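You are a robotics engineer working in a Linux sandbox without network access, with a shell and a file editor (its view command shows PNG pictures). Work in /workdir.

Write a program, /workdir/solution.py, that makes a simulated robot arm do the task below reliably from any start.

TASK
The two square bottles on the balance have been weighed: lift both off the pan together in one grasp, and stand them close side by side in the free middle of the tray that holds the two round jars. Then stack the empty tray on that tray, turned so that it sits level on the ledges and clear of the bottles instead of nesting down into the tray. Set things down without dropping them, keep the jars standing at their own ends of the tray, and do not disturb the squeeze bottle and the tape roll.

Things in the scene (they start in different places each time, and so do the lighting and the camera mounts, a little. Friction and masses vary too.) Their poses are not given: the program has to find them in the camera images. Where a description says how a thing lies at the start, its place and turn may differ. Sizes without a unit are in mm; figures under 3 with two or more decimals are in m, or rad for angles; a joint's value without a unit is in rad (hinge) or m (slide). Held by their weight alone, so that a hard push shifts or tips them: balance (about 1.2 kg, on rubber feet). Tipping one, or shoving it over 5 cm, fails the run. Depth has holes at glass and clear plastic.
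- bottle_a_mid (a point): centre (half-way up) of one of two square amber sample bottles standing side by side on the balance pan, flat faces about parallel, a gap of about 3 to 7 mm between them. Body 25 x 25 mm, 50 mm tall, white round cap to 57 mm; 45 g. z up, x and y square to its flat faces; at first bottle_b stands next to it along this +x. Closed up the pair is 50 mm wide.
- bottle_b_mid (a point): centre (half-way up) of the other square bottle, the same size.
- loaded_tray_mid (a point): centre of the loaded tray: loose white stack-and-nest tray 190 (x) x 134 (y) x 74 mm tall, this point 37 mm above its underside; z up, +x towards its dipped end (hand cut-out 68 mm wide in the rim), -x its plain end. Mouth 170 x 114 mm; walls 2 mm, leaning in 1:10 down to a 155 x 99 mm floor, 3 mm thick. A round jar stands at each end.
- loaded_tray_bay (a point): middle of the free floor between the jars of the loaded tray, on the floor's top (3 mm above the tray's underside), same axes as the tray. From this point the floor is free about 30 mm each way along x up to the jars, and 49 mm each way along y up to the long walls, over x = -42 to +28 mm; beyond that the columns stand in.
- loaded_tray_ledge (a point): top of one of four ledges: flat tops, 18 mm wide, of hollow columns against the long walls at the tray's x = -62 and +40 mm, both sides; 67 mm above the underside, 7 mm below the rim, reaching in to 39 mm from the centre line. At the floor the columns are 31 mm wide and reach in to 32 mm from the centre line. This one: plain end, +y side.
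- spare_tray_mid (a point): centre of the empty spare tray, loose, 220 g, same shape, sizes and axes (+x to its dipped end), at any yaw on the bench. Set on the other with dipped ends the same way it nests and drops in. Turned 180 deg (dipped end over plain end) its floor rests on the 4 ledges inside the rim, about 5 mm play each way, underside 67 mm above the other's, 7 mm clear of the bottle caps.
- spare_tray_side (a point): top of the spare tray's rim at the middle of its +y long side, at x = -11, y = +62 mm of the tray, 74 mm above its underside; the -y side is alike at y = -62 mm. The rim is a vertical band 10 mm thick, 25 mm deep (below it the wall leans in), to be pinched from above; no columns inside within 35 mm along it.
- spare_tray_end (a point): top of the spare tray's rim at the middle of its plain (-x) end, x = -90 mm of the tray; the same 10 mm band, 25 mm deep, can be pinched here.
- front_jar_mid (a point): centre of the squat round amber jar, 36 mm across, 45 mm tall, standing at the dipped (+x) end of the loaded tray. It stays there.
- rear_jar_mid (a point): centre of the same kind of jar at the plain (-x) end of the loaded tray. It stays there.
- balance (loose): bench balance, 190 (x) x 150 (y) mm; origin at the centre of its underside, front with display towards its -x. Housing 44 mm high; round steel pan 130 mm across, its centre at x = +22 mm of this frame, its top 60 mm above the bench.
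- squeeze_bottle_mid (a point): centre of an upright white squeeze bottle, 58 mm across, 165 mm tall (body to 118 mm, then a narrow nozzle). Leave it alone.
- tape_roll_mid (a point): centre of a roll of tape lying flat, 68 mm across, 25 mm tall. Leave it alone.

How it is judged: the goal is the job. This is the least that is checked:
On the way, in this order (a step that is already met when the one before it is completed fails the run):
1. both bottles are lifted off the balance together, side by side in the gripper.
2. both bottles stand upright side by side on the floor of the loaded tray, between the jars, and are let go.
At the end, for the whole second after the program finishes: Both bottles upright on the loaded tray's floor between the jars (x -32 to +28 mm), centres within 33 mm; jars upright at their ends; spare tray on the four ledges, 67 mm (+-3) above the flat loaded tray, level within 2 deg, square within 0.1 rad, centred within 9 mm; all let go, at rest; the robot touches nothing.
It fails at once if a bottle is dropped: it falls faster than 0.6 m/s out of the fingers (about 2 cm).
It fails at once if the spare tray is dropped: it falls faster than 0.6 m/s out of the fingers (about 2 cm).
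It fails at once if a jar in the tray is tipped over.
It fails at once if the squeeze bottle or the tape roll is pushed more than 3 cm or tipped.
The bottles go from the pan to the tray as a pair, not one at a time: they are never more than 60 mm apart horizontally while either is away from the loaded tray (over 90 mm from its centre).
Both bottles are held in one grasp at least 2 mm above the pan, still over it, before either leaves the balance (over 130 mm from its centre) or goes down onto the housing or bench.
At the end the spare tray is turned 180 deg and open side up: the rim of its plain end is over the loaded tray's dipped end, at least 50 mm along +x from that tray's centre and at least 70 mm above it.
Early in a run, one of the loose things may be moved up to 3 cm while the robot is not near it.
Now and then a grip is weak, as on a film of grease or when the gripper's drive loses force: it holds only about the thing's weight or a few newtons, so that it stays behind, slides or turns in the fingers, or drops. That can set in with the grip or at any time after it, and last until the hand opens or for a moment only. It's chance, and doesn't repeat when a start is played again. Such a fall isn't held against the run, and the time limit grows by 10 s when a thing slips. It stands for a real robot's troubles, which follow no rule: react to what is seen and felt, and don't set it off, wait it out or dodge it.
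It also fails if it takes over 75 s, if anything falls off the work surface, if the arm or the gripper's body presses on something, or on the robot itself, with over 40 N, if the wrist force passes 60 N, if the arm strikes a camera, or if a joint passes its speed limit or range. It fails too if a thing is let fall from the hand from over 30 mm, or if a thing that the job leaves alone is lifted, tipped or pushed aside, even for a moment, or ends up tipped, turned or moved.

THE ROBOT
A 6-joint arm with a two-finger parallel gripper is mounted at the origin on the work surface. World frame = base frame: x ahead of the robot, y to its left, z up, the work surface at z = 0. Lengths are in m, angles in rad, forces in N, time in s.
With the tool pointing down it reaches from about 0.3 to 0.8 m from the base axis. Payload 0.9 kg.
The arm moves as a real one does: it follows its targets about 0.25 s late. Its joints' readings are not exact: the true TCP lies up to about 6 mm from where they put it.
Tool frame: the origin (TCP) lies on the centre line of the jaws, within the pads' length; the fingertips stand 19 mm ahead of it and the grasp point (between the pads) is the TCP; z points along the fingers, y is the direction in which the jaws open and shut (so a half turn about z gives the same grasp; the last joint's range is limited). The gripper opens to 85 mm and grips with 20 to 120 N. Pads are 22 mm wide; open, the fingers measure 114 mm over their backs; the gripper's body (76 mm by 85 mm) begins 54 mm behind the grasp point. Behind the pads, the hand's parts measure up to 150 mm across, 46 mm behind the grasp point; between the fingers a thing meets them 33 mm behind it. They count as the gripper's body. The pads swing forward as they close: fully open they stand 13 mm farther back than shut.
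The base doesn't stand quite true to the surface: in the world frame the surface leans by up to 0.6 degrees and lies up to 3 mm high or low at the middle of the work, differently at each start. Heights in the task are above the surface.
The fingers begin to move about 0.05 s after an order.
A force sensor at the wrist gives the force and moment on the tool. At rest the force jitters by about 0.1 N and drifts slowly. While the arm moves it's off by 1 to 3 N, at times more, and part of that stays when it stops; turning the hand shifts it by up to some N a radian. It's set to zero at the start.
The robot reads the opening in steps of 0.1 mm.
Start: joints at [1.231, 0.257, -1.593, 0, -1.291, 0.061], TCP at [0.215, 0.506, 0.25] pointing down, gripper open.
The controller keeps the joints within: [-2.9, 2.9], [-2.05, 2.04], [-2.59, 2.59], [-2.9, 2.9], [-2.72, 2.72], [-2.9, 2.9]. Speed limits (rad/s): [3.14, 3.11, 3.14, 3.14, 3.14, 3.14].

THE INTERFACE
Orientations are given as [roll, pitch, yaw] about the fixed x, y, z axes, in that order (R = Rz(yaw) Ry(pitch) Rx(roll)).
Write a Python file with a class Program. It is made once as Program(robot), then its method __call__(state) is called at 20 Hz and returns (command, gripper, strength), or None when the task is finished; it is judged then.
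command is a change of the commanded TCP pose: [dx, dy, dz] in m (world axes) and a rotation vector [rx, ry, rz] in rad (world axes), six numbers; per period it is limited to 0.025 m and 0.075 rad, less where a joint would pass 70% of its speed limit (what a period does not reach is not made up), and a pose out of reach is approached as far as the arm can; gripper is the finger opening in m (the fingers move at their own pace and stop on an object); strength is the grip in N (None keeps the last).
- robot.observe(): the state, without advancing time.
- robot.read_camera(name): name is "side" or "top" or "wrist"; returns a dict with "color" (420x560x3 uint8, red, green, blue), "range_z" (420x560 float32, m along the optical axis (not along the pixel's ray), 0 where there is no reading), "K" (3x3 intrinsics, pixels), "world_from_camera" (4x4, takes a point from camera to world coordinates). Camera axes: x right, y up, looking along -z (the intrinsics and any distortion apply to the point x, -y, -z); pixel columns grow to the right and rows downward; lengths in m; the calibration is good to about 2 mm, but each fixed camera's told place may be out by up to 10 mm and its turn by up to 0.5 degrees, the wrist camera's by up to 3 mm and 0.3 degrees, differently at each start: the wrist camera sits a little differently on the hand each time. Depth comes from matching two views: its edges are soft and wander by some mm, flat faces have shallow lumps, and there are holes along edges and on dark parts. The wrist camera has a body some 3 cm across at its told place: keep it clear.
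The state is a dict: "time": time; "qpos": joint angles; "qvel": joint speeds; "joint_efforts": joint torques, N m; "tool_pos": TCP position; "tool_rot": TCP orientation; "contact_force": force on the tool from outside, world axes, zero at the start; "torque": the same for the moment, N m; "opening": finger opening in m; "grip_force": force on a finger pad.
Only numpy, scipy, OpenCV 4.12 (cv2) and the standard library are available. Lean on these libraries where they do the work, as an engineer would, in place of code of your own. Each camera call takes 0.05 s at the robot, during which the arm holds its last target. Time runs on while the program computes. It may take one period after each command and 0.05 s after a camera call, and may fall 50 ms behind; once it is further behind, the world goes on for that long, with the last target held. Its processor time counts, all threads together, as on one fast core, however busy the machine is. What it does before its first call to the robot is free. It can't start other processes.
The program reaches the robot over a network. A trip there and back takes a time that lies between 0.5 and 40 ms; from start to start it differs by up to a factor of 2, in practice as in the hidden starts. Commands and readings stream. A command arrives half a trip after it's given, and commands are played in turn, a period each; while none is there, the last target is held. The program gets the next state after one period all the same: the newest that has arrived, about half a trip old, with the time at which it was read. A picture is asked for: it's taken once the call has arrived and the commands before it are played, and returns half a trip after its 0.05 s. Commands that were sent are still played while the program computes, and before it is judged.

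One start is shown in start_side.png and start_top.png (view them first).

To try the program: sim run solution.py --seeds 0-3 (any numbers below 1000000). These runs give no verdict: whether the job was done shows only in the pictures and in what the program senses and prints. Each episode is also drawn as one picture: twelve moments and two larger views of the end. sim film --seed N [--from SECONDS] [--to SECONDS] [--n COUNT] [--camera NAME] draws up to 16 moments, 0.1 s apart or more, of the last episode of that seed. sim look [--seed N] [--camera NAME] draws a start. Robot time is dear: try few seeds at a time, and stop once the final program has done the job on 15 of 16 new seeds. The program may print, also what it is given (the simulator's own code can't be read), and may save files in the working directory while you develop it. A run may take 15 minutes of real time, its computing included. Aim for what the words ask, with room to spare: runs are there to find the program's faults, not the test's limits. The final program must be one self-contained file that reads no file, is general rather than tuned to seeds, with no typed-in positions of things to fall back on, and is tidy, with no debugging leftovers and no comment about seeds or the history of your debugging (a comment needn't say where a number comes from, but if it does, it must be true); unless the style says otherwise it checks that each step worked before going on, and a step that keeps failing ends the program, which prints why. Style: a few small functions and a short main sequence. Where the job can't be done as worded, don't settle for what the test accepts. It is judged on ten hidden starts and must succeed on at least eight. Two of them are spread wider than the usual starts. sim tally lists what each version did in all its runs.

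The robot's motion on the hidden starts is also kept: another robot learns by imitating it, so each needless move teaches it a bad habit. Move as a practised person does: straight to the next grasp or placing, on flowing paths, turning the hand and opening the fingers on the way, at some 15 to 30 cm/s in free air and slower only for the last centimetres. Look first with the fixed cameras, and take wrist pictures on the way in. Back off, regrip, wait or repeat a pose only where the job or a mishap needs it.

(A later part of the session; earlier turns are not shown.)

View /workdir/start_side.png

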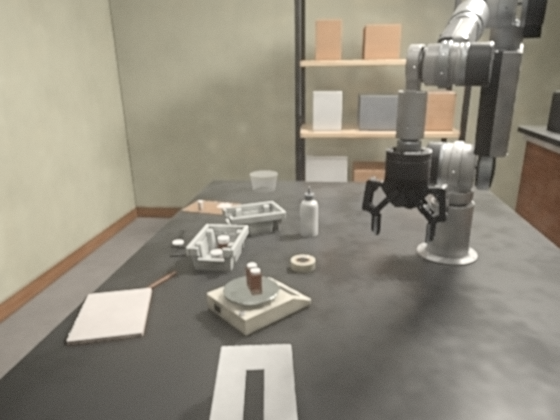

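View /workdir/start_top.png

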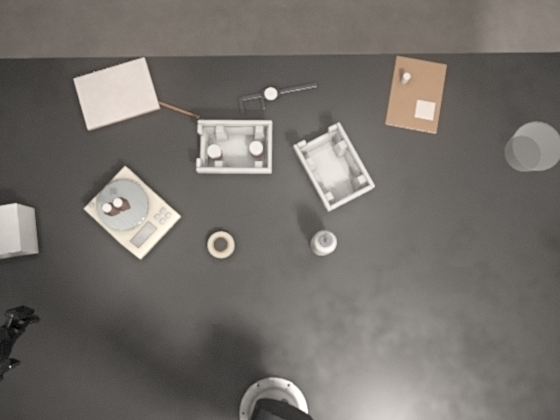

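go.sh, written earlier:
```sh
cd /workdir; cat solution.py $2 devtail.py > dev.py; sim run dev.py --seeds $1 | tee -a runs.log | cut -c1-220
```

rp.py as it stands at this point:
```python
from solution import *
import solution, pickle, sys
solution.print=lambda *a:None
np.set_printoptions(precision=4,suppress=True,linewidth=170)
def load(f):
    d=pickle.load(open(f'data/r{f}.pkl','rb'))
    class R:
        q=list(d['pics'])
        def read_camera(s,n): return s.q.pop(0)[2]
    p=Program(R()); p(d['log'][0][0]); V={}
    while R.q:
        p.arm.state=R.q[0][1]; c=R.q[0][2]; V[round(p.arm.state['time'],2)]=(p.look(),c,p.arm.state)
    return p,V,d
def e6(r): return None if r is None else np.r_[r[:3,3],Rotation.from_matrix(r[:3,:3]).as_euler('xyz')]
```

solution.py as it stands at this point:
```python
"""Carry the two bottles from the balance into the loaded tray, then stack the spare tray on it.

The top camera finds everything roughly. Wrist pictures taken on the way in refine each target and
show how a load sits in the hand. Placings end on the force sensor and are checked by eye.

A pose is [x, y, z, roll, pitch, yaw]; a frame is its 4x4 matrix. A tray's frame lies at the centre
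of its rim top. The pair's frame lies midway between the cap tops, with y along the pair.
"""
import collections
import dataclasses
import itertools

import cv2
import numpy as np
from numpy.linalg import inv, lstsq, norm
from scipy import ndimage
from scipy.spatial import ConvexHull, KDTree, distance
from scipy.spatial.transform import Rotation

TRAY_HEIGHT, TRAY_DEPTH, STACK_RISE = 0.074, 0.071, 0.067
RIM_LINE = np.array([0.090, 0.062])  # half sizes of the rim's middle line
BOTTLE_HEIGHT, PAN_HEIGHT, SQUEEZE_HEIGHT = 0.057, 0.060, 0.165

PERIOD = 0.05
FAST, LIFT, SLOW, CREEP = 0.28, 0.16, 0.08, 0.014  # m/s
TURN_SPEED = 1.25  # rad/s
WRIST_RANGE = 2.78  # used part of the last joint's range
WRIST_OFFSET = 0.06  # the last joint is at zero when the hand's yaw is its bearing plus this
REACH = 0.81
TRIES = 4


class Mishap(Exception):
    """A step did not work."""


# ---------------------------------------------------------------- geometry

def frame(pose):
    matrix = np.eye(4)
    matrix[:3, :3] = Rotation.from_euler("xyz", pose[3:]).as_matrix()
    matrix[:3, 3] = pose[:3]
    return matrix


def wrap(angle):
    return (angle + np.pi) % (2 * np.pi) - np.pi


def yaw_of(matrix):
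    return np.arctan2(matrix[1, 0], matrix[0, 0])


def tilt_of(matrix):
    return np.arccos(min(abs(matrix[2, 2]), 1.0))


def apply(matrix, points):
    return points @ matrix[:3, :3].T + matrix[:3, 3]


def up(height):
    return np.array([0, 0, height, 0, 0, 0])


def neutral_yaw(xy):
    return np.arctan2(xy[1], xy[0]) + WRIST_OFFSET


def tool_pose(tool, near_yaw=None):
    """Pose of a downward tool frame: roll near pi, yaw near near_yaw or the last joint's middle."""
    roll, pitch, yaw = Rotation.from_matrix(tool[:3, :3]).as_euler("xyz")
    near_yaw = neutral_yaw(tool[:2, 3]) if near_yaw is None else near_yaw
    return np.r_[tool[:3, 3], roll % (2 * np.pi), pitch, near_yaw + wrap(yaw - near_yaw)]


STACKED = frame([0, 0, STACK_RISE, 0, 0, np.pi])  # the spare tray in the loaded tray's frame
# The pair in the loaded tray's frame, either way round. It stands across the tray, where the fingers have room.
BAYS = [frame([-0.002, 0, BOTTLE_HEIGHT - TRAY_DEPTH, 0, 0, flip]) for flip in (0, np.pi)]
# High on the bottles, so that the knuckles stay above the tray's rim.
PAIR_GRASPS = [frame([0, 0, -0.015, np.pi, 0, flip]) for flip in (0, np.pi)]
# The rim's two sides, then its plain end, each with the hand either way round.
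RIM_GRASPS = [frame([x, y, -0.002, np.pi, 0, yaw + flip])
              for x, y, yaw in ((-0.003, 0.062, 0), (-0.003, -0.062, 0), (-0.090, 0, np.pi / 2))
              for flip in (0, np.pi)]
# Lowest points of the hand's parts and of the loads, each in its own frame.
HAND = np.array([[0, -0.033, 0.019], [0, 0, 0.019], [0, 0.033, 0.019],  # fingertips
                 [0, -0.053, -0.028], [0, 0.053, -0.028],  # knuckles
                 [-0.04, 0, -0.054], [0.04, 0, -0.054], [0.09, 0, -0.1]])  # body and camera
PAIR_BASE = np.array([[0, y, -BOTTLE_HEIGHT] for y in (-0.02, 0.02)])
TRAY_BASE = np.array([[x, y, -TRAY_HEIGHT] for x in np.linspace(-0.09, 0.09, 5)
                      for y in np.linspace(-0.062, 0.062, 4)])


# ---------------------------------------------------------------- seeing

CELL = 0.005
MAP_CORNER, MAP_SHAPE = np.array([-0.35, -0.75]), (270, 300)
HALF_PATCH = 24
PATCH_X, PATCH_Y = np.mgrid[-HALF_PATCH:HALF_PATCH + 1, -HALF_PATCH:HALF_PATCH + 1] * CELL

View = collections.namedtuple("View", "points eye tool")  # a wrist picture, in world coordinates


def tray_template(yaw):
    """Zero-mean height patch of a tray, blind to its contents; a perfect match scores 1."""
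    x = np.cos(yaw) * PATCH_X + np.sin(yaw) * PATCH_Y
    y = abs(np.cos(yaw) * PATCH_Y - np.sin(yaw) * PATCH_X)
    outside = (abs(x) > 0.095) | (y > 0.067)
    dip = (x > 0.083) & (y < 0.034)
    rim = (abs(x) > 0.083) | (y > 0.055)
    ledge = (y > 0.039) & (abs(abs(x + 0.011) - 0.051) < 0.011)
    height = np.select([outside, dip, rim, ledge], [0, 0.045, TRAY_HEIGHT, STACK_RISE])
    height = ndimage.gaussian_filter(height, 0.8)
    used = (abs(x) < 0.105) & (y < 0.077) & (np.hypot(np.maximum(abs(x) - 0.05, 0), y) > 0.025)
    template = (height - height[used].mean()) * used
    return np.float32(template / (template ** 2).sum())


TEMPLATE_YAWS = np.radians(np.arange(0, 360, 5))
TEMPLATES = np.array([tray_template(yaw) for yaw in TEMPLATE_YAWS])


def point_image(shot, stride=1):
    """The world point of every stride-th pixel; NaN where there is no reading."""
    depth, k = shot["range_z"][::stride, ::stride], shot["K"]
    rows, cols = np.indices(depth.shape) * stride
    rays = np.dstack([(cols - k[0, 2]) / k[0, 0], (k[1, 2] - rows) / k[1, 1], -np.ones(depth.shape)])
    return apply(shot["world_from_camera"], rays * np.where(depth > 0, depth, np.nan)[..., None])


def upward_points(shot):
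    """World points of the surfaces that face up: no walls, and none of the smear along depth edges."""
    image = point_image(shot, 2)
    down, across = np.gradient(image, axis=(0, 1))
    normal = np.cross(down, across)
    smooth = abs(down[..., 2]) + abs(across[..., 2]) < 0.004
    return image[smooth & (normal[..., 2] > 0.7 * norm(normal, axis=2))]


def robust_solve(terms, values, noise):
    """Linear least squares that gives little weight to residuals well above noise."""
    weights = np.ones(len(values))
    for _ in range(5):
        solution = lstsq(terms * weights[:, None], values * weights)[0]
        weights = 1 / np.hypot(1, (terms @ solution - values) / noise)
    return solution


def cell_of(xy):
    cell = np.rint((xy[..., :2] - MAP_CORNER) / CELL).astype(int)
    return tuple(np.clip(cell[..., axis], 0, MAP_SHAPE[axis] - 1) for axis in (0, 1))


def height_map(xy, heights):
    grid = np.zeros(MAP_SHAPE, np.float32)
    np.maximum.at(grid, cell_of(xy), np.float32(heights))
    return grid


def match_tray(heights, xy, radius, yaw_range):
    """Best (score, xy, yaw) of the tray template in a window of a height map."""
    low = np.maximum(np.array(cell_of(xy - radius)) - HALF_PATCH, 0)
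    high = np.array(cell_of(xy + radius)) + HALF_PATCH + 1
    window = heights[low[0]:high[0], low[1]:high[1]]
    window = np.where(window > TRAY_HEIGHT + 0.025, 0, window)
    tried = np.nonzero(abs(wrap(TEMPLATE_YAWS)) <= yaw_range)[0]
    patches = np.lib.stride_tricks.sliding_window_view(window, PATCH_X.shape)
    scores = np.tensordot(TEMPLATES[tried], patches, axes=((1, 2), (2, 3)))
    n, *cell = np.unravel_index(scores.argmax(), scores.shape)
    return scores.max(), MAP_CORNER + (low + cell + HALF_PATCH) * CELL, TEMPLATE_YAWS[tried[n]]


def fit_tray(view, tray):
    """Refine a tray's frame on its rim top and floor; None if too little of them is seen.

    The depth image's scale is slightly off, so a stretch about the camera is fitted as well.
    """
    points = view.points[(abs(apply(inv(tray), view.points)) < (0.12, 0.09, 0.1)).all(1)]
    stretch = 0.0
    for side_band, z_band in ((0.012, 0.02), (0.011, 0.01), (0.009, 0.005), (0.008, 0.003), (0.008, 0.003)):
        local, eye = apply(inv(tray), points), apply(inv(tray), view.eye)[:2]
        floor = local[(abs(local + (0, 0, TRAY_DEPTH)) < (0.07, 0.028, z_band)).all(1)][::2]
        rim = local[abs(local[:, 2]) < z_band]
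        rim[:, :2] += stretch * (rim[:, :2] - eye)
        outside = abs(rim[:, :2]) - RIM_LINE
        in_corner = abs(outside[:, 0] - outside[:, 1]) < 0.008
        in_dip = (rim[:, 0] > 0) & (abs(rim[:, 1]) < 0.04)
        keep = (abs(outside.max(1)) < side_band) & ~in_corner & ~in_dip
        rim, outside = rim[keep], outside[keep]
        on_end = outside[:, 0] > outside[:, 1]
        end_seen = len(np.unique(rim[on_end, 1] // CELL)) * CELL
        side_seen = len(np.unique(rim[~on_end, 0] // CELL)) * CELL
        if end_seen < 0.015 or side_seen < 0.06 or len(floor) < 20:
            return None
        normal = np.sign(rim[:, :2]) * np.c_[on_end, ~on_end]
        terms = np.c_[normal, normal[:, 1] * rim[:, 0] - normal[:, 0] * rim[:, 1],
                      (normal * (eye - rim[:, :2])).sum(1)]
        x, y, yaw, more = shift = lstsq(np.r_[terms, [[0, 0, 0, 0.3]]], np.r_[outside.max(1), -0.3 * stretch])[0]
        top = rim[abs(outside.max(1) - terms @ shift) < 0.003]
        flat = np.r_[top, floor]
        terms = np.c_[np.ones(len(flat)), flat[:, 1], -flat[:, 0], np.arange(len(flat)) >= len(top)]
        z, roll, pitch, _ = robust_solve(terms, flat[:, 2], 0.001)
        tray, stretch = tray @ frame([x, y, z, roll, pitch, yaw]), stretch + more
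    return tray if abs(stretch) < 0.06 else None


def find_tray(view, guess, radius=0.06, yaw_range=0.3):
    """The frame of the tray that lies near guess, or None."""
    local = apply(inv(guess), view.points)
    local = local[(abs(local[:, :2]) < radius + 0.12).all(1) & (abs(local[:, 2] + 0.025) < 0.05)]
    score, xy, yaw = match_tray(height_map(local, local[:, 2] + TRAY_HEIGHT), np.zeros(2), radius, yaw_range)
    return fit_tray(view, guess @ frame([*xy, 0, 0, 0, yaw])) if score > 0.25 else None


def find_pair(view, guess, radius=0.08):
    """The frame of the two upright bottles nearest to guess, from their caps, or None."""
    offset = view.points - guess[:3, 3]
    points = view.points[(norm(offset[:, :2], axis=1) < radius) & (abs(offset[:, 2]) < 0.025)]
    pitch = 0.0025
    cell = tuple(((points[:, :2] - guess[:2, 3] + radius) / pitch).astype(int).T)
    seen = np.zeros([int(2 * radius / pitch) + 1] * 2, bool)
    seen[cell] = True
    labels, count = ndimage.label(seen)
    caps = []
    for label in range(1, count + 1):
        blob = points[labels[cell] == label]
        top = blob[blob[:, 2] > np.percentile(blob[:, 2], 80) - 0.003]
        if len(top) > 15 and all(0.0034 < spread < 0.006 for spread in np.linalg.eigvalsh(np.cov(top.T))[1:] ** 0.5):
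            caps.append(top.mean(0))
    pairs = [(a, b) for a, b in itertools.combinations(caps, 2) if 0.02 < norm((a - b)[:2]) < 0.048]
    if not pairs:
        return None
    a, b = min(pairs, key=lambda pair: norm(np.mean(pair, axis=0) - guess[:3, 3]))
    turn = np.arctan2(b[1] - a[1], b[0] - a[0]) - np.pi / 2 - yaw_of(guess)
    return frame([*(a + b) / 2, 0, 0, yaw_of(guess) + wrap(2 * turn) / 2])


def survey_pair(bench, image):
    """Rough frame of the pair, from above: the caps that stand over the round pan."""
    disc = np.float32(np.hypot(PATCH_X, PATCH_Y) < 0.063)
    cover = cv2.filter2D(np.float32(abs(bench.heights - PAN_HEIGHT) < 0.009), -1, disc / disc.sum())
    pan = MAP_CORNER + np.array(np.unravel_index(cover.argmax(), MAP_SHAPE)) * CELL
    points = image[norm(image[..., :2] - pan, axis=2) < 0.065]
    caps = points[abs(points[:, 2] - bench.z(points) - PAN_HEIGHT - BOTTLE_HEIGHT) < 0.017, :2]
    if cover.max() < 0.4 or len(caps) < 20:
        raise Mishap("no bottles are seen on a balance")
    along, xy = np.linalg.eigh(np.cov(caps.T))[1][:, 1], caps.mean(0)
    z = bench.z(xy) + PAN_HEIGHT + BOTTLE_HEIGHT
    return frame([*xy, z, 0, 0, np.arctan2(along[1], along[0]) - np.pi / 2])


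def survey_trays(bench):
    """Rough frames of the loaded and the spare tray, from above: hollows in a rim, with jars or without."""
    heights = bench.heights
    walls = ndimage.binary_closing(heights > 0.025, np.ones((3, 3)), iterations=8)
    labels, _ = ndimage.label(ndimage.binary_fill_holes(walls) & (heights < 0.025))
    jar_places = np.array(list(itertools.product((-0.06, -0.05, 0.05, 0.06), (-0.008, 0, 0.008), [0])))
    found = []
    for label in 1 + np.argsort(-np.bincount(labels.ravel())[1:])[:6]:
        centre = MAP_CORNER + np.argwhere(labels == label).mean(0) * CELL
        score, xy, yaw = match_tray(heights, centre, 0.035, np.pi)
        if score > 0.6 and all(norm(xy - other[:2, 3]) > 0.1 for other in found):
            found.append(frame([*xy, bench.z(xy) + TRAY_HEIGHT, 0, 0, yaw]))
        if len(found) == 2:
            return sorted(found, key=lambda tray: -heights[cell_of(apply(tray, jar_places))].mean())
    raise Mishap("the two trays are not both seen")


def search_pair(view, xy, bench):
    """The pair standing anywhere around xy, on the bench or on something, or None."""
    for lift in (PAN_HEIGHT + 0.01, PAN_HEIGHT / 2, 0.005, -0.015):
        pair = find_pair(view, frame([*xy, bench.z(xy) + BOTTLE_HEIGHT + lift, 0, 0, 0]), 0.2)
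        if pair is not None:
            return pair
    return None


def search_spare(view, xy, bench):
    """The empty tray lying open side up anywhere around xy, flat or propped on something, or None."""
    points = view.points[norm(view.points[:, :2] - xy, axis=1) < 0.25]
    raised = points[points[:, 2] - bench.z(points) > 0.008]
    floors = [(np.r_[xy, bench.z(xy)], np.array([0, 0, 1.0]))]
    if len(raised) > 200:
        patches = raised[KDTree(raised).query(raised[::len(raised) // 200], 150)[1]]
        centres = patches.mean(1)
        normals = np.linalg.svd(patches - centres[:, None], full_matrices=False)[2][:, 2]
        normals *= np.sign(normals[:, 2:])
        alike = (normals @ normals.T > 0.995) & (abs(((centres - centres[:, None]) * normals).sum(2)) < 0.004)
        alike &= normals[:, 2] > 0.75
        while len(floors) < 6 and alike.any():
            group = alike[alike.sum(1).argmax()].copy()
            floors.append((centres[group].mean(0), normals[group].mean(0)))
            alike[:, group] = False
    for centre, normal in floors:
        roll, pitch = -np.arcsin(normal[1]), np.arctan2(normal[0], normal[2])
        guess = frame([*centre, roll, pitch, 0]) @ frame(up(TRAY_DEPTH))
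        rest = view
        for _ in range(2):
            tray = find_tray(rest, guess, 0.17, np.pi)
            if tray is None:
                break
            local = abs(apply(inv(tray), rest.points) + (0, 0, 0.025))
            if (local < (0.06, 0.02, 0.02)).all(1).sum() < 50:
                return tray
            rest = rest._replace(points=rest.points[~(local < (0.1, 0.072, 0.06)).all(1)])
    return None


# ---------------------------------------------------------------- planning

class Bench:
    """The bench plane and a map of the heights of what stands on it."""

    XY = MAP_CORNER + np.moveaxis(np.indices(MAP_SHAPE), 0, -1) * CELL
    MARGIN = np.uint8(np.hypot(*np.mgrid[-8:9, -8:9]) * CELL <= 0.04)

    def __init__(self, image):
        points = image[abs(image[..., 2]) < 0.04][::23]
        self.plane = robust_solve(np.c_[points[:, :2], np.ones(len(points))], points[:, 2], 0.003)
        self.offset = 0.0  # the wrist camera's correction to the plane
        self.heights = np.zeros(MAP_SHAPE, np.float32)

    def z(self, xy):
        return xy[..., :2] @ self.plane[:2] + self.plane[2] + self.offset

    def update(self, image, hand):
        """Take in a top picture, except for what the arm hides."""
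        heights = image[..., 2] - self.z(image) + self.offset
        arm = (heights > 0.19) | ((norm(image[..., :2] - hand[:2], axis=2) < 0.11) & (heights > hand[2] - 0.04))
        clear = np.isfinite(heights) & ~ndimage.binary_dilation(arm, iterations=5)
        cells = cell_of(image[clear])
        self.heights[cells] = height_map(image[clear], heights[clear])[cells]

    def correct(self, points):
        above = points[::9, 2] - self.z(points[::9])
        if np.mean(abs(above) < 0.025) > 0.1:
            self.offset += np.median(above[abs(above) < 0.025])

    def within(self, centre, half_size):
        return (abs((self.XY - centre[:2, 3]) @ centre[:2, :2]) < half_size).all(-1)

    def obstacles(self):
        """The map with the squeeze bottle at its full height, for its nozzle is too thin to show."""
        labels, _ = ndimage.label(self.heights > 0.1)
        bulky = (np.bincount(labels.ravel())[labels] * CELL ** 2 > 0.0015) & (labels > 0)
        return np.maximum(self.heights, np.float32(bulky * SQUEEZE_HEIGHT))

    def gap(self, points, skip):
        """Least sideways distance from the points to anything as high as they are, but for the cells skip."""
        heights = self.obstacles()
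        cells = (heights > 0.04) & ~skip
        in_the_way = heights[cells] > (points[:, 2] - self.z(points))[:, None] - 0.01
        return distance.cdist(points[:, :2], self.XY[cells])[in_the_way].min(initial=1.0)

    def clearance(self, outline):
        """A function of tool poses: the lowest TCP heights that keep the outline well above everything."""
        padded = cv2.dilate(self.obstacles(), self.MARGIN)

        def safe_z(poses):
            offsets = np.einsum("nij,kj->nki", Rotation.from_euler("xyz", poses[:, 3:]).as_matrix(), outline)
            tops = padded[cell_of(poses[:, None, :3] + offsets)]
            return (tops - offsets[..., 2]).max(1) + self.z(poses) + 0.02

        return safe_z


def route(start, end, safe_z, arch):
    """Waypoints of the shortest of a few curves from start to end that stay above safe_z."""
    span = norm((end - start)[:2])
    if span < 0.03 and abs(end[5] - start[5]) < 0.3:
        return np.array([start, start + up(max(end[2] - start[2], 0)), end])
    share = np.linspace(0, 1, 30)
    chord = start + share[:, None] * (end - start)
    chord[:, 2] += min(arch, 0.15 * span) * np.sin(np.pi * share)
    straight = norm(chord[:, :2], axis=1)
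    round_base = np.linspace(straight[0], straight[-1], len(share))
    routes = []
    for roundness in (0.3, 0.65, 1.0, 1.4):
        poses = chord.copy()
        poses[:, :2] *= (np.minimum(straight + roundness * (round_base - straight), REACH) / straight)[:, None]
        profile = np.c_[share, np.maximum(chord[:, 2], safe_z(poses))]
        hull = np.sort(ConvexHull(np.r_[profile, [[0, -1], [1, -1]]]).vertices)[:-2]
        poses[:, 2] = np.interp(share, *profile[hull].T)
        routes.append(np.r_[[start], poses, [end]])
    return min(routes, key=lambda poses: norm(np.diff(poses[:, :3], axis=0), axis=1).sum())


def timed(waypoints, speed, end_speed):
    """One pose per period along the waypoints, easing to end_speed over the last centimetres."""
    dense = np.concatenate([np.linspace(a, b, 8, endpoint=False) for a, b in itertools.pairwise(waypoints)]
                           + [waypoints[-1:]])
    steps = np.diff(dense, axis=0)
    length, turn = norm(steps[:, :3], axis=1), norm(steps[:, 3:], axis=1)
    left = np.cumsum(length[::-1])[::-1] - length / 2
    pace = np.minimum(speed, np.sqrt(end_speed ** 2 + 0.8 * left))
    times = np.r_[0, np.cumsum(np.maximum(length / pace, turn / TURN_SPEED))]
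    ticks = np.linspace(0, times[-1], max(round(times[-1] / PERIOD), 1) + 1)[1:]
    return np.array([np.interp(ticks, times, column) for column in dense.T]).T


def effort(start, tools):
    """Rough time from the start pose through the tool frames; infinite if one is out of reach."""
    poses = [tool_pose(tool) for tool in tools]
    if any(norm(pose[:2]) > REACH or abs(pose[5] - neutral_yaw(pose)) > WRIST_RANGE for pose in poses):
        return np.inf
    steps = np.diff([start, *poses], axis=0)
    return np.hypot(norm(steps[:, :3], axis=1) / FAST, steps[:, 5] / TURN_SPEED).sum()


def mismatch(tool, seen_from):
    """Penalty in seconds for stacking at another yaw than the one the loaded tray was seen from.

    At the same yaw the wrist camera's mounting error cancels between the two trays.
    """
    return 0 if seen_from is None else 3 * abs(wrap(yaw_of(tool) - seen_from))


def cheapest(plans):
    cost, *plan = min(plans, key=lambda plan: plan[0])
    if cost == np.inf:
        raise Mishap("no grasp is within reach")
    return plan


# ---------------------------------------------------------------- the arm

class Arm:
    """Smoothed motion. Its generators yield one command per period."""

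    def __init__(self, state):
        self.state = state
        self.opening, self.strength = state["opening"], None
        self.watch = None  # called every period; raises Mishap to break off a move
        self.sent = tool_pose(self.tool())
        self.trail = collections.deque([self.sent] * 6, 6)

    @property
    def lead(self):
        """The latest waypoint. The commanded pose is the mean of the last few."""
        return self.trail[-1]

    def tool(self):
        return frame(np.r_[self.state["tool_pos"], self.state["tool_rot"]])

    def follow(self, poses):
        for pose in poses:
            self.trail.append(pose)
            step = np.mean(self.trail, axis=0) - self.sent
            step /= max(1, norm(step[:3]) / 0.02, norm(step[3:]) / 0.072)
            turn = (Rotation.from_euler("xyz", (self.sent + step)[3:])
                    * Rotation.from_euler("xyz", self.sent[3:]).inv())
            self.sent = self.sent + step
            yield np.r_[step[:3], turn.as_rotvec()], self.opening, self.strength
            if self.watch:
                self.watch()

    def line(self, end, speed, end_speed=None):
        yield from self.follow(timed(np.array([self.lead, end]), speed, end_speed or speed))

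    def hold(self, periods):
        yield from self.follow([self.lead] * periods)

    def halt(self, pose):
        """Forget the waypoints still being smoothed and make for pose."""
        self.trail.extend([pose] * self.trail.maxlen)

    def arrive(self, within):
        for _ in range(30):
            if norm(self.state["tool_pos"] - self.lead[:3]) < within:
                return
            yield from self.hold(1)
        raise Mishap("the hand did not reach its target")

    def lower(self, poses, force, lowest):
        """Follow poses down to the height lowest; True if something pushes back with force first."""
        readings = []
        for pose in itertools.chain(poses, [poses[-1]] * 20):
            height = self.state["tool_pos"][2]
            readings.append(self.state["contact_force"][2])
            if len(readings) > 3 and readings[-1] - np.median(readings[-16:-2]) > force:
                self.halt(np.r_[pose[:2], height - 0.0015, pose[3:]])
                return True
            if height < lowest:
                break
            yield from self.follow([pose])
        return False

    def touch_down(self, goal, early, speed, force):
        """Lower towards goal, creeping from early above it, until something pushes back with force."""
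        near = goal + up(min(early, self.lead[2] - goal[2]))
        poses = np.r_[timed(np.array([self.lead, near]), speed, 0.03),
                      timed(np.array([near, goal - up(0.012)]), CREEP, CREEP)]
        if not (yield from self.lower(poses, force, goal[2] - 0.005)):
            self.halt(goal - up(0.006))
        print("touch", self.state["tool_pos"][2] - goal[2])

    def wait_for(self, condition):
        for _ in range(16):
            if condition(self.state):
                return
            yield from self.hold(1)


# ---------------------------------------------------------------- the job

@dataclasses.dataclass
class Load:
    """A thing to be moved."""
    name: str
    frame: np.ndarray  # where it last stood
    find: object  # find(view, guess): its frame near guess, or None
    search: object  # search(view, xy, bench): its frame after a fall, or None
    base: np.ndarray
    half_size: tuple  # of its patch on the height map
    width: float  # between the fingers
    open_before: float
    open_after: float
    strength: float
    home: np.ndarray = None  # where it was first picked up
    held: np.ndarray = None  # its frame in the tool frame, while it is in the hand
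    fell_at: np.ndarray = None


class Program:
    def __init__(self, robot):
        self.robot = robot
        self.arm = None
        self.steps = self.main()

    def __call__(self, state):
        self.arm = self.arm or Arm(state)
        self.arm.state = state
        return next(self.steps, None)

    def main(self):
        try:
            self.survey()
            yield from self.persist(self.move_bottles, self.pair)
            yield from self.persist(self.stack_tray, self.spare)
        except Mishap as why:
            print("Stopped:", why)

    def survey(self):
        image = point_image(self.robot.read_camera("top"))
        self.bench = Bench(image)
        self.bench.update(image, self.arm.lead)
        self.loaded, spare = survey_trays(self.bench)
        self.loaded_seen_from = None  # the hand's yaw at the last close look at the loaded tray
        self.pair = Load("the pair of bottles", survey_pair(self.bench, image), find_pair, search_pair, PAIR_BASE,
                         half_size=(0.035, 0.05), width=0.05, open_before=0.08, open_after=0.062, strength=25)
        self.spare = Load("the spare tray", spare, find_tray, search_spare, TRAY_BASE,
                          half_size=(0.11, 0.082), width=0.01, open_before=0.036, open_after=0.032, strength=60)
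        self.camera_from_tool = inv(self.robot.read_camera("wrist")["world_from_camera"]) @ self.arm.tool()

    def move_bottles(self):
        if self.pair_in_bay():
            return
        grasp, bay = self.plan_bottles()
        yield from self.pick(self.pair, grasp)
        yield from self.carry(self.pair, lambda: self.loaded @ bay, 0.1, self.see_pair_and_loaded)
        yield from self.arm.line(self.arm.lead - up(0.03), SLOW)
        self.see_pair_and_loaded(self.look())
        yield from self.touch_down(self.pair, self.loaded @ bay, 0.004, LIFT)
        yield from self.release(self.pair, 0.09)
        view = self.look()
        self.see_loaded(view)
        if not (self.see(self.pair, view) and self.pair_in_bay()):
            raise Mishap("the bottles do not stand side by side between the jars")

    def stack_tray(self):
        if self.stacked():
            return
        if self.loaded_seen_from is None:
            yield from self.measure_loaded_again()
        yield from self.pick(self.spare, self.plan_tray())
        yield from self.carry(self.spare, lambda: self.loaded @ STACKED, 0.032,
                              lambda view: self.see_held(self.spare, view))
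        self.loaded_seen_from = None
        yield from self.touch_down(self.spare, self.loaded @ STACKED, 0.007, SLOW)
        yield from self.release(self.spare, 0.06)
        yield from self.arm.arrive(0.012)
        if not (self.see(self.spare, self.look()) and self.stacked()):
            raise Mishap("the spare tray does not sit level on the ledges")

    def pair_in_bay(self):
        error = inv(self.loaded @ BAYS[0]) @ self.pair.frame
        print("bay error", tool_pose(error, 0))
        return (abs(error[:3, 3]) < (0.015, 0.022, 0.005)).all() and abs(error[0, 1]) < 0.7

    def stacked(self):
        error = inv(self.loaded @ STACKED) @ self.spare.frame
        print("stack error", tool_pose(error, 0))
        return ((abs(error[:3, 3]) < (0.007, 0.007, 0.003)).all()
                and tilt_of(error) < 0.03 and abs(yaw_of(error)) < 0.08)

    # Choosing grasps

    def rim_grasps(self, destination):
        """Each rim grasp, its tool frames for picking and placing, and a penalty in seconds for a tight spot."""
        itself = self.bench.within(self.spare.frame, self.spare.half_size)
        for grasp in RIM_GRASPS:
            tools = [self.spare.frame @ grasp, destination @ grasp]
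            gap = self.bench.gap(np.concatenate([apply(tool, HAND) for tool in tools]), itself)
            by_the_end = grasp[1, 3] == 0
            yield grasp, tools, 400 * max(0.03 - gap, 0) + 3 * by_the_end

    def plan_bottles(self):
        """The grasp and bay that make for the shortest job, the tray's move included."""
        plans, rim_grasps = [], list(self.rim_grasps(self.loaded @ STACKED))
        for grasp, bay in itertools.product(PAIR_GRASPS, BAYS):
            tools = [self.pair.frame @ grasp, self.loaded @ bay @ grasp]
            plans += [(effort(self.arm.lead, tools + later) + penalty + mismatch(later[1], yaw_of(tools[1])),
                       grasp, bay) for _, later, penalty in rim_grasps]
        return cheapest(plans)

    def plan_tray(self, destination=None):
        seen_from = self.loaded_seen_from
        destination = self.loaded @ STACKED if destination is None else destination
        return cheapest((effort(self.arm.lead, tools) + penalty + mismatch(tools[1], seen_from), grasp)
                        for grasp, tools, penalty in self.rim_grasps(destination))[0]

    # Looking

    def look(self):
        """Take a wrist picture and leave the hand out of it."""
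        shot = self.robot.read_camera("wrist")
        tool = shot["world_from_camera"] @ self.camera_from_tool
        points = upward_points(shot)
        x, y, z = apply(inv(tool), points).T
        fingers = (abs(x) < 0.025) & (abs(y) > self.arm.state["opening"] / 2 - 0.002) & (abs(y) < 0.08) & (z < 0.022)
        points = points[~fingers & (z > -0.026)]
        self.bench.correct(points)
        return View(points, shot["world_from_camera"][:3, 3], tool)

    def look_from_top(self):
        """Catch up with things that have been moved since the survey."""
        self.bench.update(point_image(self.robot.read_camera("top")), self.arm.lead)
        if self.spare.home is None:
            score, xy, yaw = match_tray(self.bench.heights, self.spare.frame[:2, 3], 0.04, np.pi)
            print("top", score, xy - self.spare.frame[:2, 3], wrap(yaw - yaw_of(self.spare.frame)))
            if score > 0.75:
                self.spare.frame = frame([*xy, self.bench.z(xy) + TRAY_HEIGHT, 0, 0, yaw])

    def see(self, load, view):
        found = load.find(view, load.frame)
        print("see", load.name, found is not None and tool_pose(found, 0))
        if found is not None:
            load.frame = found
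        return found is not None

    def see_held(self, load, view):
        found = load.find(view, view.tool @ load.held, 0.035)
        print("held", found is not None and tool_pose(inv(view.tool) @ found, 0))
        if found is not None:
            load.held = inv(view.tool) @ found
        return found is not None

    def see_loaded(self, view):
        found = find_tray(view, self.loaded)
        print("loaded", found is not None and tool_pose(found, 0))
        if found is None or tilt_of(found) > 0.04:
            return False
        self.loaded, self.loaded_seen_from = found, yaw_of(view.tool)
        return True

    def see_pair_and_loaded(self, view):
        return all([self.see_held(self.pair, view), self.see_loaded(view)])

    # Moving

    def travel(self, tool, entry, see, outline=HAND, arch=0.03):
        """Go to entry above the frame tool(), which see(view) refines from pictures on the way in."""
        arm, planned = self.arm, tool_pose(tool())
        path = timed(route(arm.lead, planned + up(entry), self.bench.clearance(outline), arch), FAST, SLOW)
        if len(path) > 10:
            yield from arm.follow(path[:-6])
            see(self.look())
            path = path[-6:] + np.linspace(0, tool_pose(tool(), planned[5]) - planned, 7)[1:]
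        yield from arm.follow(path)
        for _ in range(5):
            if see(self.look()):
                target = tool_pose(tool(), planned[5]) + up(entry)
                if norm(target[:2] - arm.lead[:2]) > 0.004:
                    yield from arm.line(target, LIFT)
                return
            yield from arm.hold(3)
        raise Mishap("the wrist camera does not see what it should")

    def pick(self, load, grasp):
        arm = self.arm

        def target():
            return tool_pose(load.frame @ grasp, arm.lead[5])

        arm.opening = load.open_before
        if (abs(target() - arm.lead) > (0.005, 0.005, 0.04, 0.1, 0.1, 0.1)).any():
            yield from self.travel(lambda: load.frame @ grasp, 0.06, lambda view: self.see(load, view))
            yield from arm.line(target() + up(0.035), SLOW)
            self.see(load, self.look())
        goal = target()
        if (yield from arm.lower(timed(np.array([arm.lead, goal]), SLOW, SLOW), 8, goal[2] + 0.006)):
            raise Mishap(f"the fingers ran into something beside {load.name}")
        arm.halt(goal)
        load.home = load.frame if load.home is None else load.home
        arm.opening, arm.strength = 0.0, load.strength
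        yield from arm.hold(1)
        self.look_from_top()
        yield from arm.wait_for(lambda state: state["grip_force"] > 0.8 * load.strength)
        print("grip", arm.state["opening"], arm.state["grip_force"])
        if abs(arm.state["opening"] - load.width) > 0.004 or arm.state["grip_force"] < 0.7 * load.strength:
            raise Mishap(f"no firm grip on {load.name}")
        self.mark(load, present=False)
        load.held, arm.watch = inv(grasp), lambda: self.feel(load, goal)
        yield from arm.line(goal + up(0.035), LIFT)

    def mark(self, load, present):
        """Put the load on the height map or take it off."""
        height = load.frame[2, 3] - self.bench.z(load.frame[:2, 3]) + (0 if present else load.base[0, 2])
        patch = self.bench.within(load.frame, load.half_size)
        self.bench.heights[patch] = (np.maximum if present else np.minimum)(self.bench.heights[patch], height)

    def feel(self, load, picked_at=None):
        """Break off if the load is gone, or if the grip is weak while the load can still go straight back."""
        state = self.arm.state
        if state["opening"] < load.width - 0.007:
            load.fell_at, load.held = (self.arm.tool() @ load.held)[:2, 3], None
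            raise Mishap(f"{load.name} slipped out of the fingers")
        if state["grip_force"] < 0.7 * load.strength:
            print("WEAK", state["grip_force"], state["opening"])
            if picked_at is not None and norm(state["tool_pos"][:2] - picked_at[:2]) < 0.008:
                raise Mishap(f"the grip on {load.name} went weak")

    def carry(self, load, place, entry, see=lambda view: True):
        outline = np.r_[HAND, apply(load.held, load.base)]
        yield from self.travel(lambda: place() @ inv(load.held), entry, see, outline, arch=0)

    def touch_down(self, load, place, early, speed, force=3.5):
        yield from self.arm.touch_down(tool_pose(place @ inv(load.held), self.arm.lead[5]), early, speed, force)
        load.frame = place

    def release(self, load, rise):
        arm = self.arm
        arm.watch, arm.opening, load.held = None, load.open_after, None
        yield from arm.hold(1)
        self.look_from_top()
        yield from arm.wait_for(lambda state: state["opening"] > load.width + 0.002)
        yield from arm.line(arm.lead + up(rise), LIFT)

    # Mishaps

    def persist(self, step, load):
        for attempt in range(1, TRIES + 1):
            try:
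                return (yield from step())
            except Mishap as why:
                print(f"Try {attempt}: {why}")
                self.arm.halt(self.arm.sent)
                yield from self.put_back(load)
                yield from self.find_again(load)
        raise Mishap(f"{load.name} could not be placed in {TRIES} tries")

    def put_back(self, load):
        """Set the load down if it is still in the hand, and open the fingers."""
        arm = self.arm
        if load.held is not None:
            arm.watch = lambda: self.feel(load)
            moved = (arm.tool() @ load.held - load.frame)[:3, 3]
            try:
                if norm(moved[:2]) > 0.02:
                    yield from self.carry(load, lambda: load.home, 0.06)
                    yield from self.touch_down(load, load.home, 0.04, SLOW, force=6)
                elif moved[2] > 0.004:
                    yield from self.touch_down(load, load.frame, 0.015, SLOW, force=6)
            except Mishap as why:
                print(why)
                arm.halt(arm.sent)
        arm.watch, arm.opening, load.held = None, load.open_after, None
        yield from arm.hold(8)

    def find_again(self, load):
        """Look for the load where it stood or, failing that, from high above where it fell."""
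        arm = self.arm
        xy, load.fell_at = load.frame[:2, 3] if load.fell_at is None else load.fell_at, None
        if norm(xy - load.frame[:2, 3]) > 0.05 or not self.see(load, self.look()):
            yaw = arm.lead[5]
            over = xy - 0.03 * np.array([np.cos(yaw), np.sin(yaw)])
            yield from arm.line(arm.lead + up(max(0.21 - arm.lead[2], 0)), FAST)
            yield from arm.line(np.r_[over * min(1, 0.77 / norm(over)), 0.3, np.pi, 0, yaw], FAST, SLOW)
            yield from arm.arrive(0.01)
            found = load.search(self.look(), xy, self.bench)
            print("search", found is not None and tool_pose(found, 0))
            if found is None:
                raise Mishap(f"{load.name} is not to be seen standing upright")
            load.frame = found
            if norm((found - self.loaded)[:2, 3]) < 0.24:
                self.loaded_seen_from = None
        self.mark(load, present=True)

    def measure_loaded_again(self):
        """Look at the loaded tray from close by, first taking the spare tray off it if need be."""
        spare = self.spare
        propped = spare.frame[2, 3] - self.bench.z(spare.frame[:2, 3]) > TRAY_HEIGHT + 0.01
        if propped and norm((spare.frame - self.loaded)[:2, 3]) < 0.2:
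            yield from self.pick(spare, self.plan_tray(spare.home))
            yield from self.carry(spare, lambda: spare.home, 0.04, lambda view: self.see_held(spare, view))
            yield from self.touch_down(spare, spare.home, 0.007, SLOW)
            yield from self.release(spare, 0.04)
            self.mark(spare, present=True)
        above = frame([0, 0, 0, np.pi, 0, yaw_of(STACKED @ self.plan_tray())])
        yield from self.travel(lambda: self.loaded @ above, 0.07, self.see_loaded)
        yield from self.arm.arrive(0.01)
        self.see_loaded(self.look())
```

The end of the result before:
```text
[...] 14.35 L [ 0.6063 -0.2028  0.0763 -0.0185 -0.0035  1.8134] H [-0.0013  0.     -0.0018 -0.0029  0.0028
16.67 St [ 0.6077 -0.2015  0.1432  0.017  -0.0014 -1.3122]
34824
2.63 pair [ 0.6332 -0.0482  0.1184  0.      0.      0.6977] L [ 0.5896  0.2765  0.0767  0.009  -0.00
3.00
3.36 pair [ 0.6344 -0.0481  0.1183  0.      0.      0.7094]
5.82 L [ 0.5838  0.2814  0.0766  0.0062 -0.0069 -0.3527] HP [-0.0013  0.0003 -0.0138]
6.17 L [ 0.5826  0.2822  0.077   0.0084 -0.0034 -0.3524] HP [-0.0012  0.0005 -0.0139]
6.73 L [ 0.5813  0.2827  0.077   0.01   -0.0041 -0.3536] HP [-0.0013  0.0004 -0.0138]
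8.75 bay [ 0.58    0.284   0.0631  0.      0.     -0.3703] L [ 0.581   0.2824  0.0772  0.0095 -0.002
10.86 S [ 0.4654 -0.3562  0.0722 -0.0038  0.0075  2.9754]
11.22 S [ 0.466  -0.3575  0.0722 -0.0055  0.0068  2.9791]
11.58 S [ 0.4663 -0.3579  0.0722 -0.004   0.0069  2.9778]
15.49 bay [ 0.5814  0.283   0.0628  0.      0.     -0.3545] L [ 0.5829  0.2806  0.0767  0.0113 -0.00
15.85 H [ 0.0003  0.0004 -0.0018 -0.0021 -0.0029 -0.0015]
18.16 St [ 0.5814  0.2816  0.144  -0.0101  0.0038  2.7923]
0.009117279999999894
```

```bash
cd /workdir; python3 - <<'E'
s=open('solution.py').read()
def rep(a,b):
    global s
    assert s.count(a)==1,a
    s=s.replace(a,b)
rep("def match_tray(heights, xy, radius, yaw_range):","def match_tray(heights, xy, radius, yaw=0.0, yaw_range=np.pi):")
rep("abs(wrap(TEMPLATE_YAWS)) <=","abs(wrap(TEMPLATE_YAWS - yaw)) <=")
rep("np.zeros(2), radius, yaw_range)","np.zeros(2), radius, 0, yaw_range)")
rep("centre, 0.035, np.pi)","centre, 0.035)")
rep("self.spare.frame[:2, 3], 0.04, np.pi)","self.spare.frame[:2, 3], 0.04, yaw_of(self.spare.frame), 0.8)")
rep('''        if len(path) > 10:
            yield from arm.follow(path[:-6])
            see(self.look())
''','''        seen = False
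        if len(path) > 10:
            yield from arm.follow(path[:-6])
            seen = see(self.look())
''')
rep("            if see(self.look()):\n","            if see(self.look()) or seen:\n")
open('solution.py','w').write(s)
E
cat > brief.sh <<'E'
grep -E "^seed.*ran|peaks|Try|Stopp|WEAK|False|^    id|Trace|Error|error \[ ?-?0\.0|search|top |touch|slipp|INJ|fail" | awk '/WEAK/{if(w++>3)next} !/WEAK/{w=0} {print}' | sed 's/(forces smoothed.*limit)//'
E
bash go.sh 3-8 | bash brief.sh
```

```text
seed 3: ran (17.82 s, 0.18 s of it while the program computed)
  peaks : {'wrist_N': 12.18, 'joint_speed': 0.32}
     3.33 top 0.8217896 [ 0.02 -0.01] 0.0
     7.87 touch 0.0003545523325858904
     7.92 top 0.8197756 [0. 0.] 0.0
     8.57 bay error [-0.0012 -0.0023 -0.      6.2654 -0.0004 -3.1141]
    15.50 touch -2.2462233608661064e-05
    16.47 stack error [-0.0001  0.0011  0.0001  6.2831 -0.0024  0.0012]
    id 35067
seed 4: ran (18.62 s, 0.17 s of it while the program computed)
  peaks : {'wrist_N': 11.24, 'joint_speed': 0.49}
     0.00 bay error [ 0.0858 -0.2523  0.058   0.      0.      1.232 ]
     4.07 top 0.8397193 [ 0.02 -0.01] 0.0
     7.57 touch 9.809293760856819e-05
     7.62 top 0.81494004 [0. 0.] 0.0
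    10.43 see the spare tray False
    16.35 touch -1.899400547525354e-05
    17.26 stack error [-0.0003 -0.0011  0.0001  0.0004  0.0011 -0.0001]
    id 34464
seed 5: ran (18.6 s, 0.17 s of it while the program computed)
  peaks : {'wrist_N': 14.33, 'joint_speed': 0.29}
     3.33 see the pair of bottles False
     3.70 see the pair of bottles False
     5.28 top 0.8590247 [-0.025  0.015] 0.0
     8.97 touch 0.0006291242007073969
     9.03 top 0.817297 [0. 0.] 0.0
     9.69 bay error [ 0.0014 -0.0016 -0.0001  0.0062  0.0076  0.0147]
    16.32 touch -0.0003027126482752218
    17.23 stack error [-0.0002  0.0006 -0.0005  0.0015  0.0021  0.0012]
    id 34775
seed 6: ran (18.28 s, 0.23 s of it while the program computed)
  peaks : {'wrist_N': 16.57, 'joint_speed': 0.46}
     4.92 top 0.86569303 [ 0.025 -0.005] 0.0
     8.56 touch 0.0001251412864980636
     8.61 top 0.8550832 [0. 0.] 0.0
     9.28 bay error [-0.0002  0.0005 -0.      6.279   0.0006  3.1311]
    15.96 touch -0.00010808012364871278
    16.93 stack error [ 0.0002 -0.0006 -0.0001  6.2825 -0.0006  0.0061]
    id 38170
seed 7: ran (18.41 s)
  peaks : {'wrist_N': 13.71, 'joint_speed': 0.4}
     2.96 see the pair of bottles False
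     3.33 see the pair of bottles False
     4.86 top 0.7859336 [-0.01  -0.005] 0.0
     9.30 touch 0.0007623760203436247
     9.35 top 0.8056018 [0. 0.] 0.0
    16.13 touch -0.00027916439057673603
    17.04 stack error [ 0.0001 -0.0007 -0.0004  6.2826  0.0004 -0.0016]
    id 32557
seed 8: ran (19.11 s)
  peaks : {'wrist_N': 14.37, 'joint_speed': 0.44}
     3.79 top 0.78615385 [0.015 0.005] 0.0
     5.66 loaded False
     7.89 touch 0.00020258624650776325
     7.94 top 0.82269025 [0. 0.] 0.0
     8.61 bay error [ 0.0004  0.0015 -0.0002  0.0025 -0.006  -3.1229]
    16.84 touch -4.684354067360785e-05
    17.75 stack error [-0.0002 -0.0004 -0.0001  0.002  -0.0021 -0.0042]
    id 37373
```

```bash
cd /workdir; cat > t10.py <<'E'
from rp import *
import pickle
ims=[]
for f,t0,t1 in (('34775',3.2,4.5),('32557',2.9,4.0)):
    d=pickle.load(open(f'data/r{f}.pkl','rb'))
    r=[c['color'][...,::-1] for n,s,c in d['pics'] if t0<s['time']<t1 and n=='wrist'][:3]
    ims.append(np.hstack(r))
cv2.imwrite('m.png',np.vstack(ims))
E
python3 t10.py
cat > prof.py <<'E'
import pickle,sys,numpy as np,cv2
ims=[]
for f in sys.argv[1:]:
    d=pickle.load(open(f'data/r{f}.pkl','rb')); L=d['log']
    t=np.array([l[0]['time'] for l in L]);X=np.array([l[0]['tool_pos'] for l in L]);y=np.unwrap([l[0]['tool_rot'][2] for l in L]);o=np.array([l[0]['opening'] for l in L])
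    v=np.linalg.norm(np.diff(X,axis=0),axis=1)/np.diff(t); w=abs(np.diff(y))/np.diff(t)
    im=np.full((340,1900,3),255,np.uint8); sc=1850/max(t[-1],20)
    for k in range(4): cv2.line(im,(0,330-k*100),(1900,330-k*100),(210,210,210))
    for k in range(int(t[-1])+1): cv2.putText(im,str(k),(int(k*sc),338),0,.4,0)
    for T,a,c in ((t[1:],v*1000,(0,0,255)),(t,X[:,2]*1000,(255,0,0)),(t[1:],w*100,(0,160,0)),(t,o*1000,(120,120,120))):
        cv2.polylines(im,[np.c_[T*sc,330-a].astype(np.int32)],False,c,1,cv2.LINE_AA)
    for n,s,c in d['pics']: cv2.circle(im,(int(s['time']*sc),8),3,(0,0,0),-1)
    ims.append(im)
cv2.imwrite('m2.png',np.vstack(ims))
E
python3 prof.py 34775 32557 37373 35067
```

View /workdir/m.png

View /workdir/m2.png

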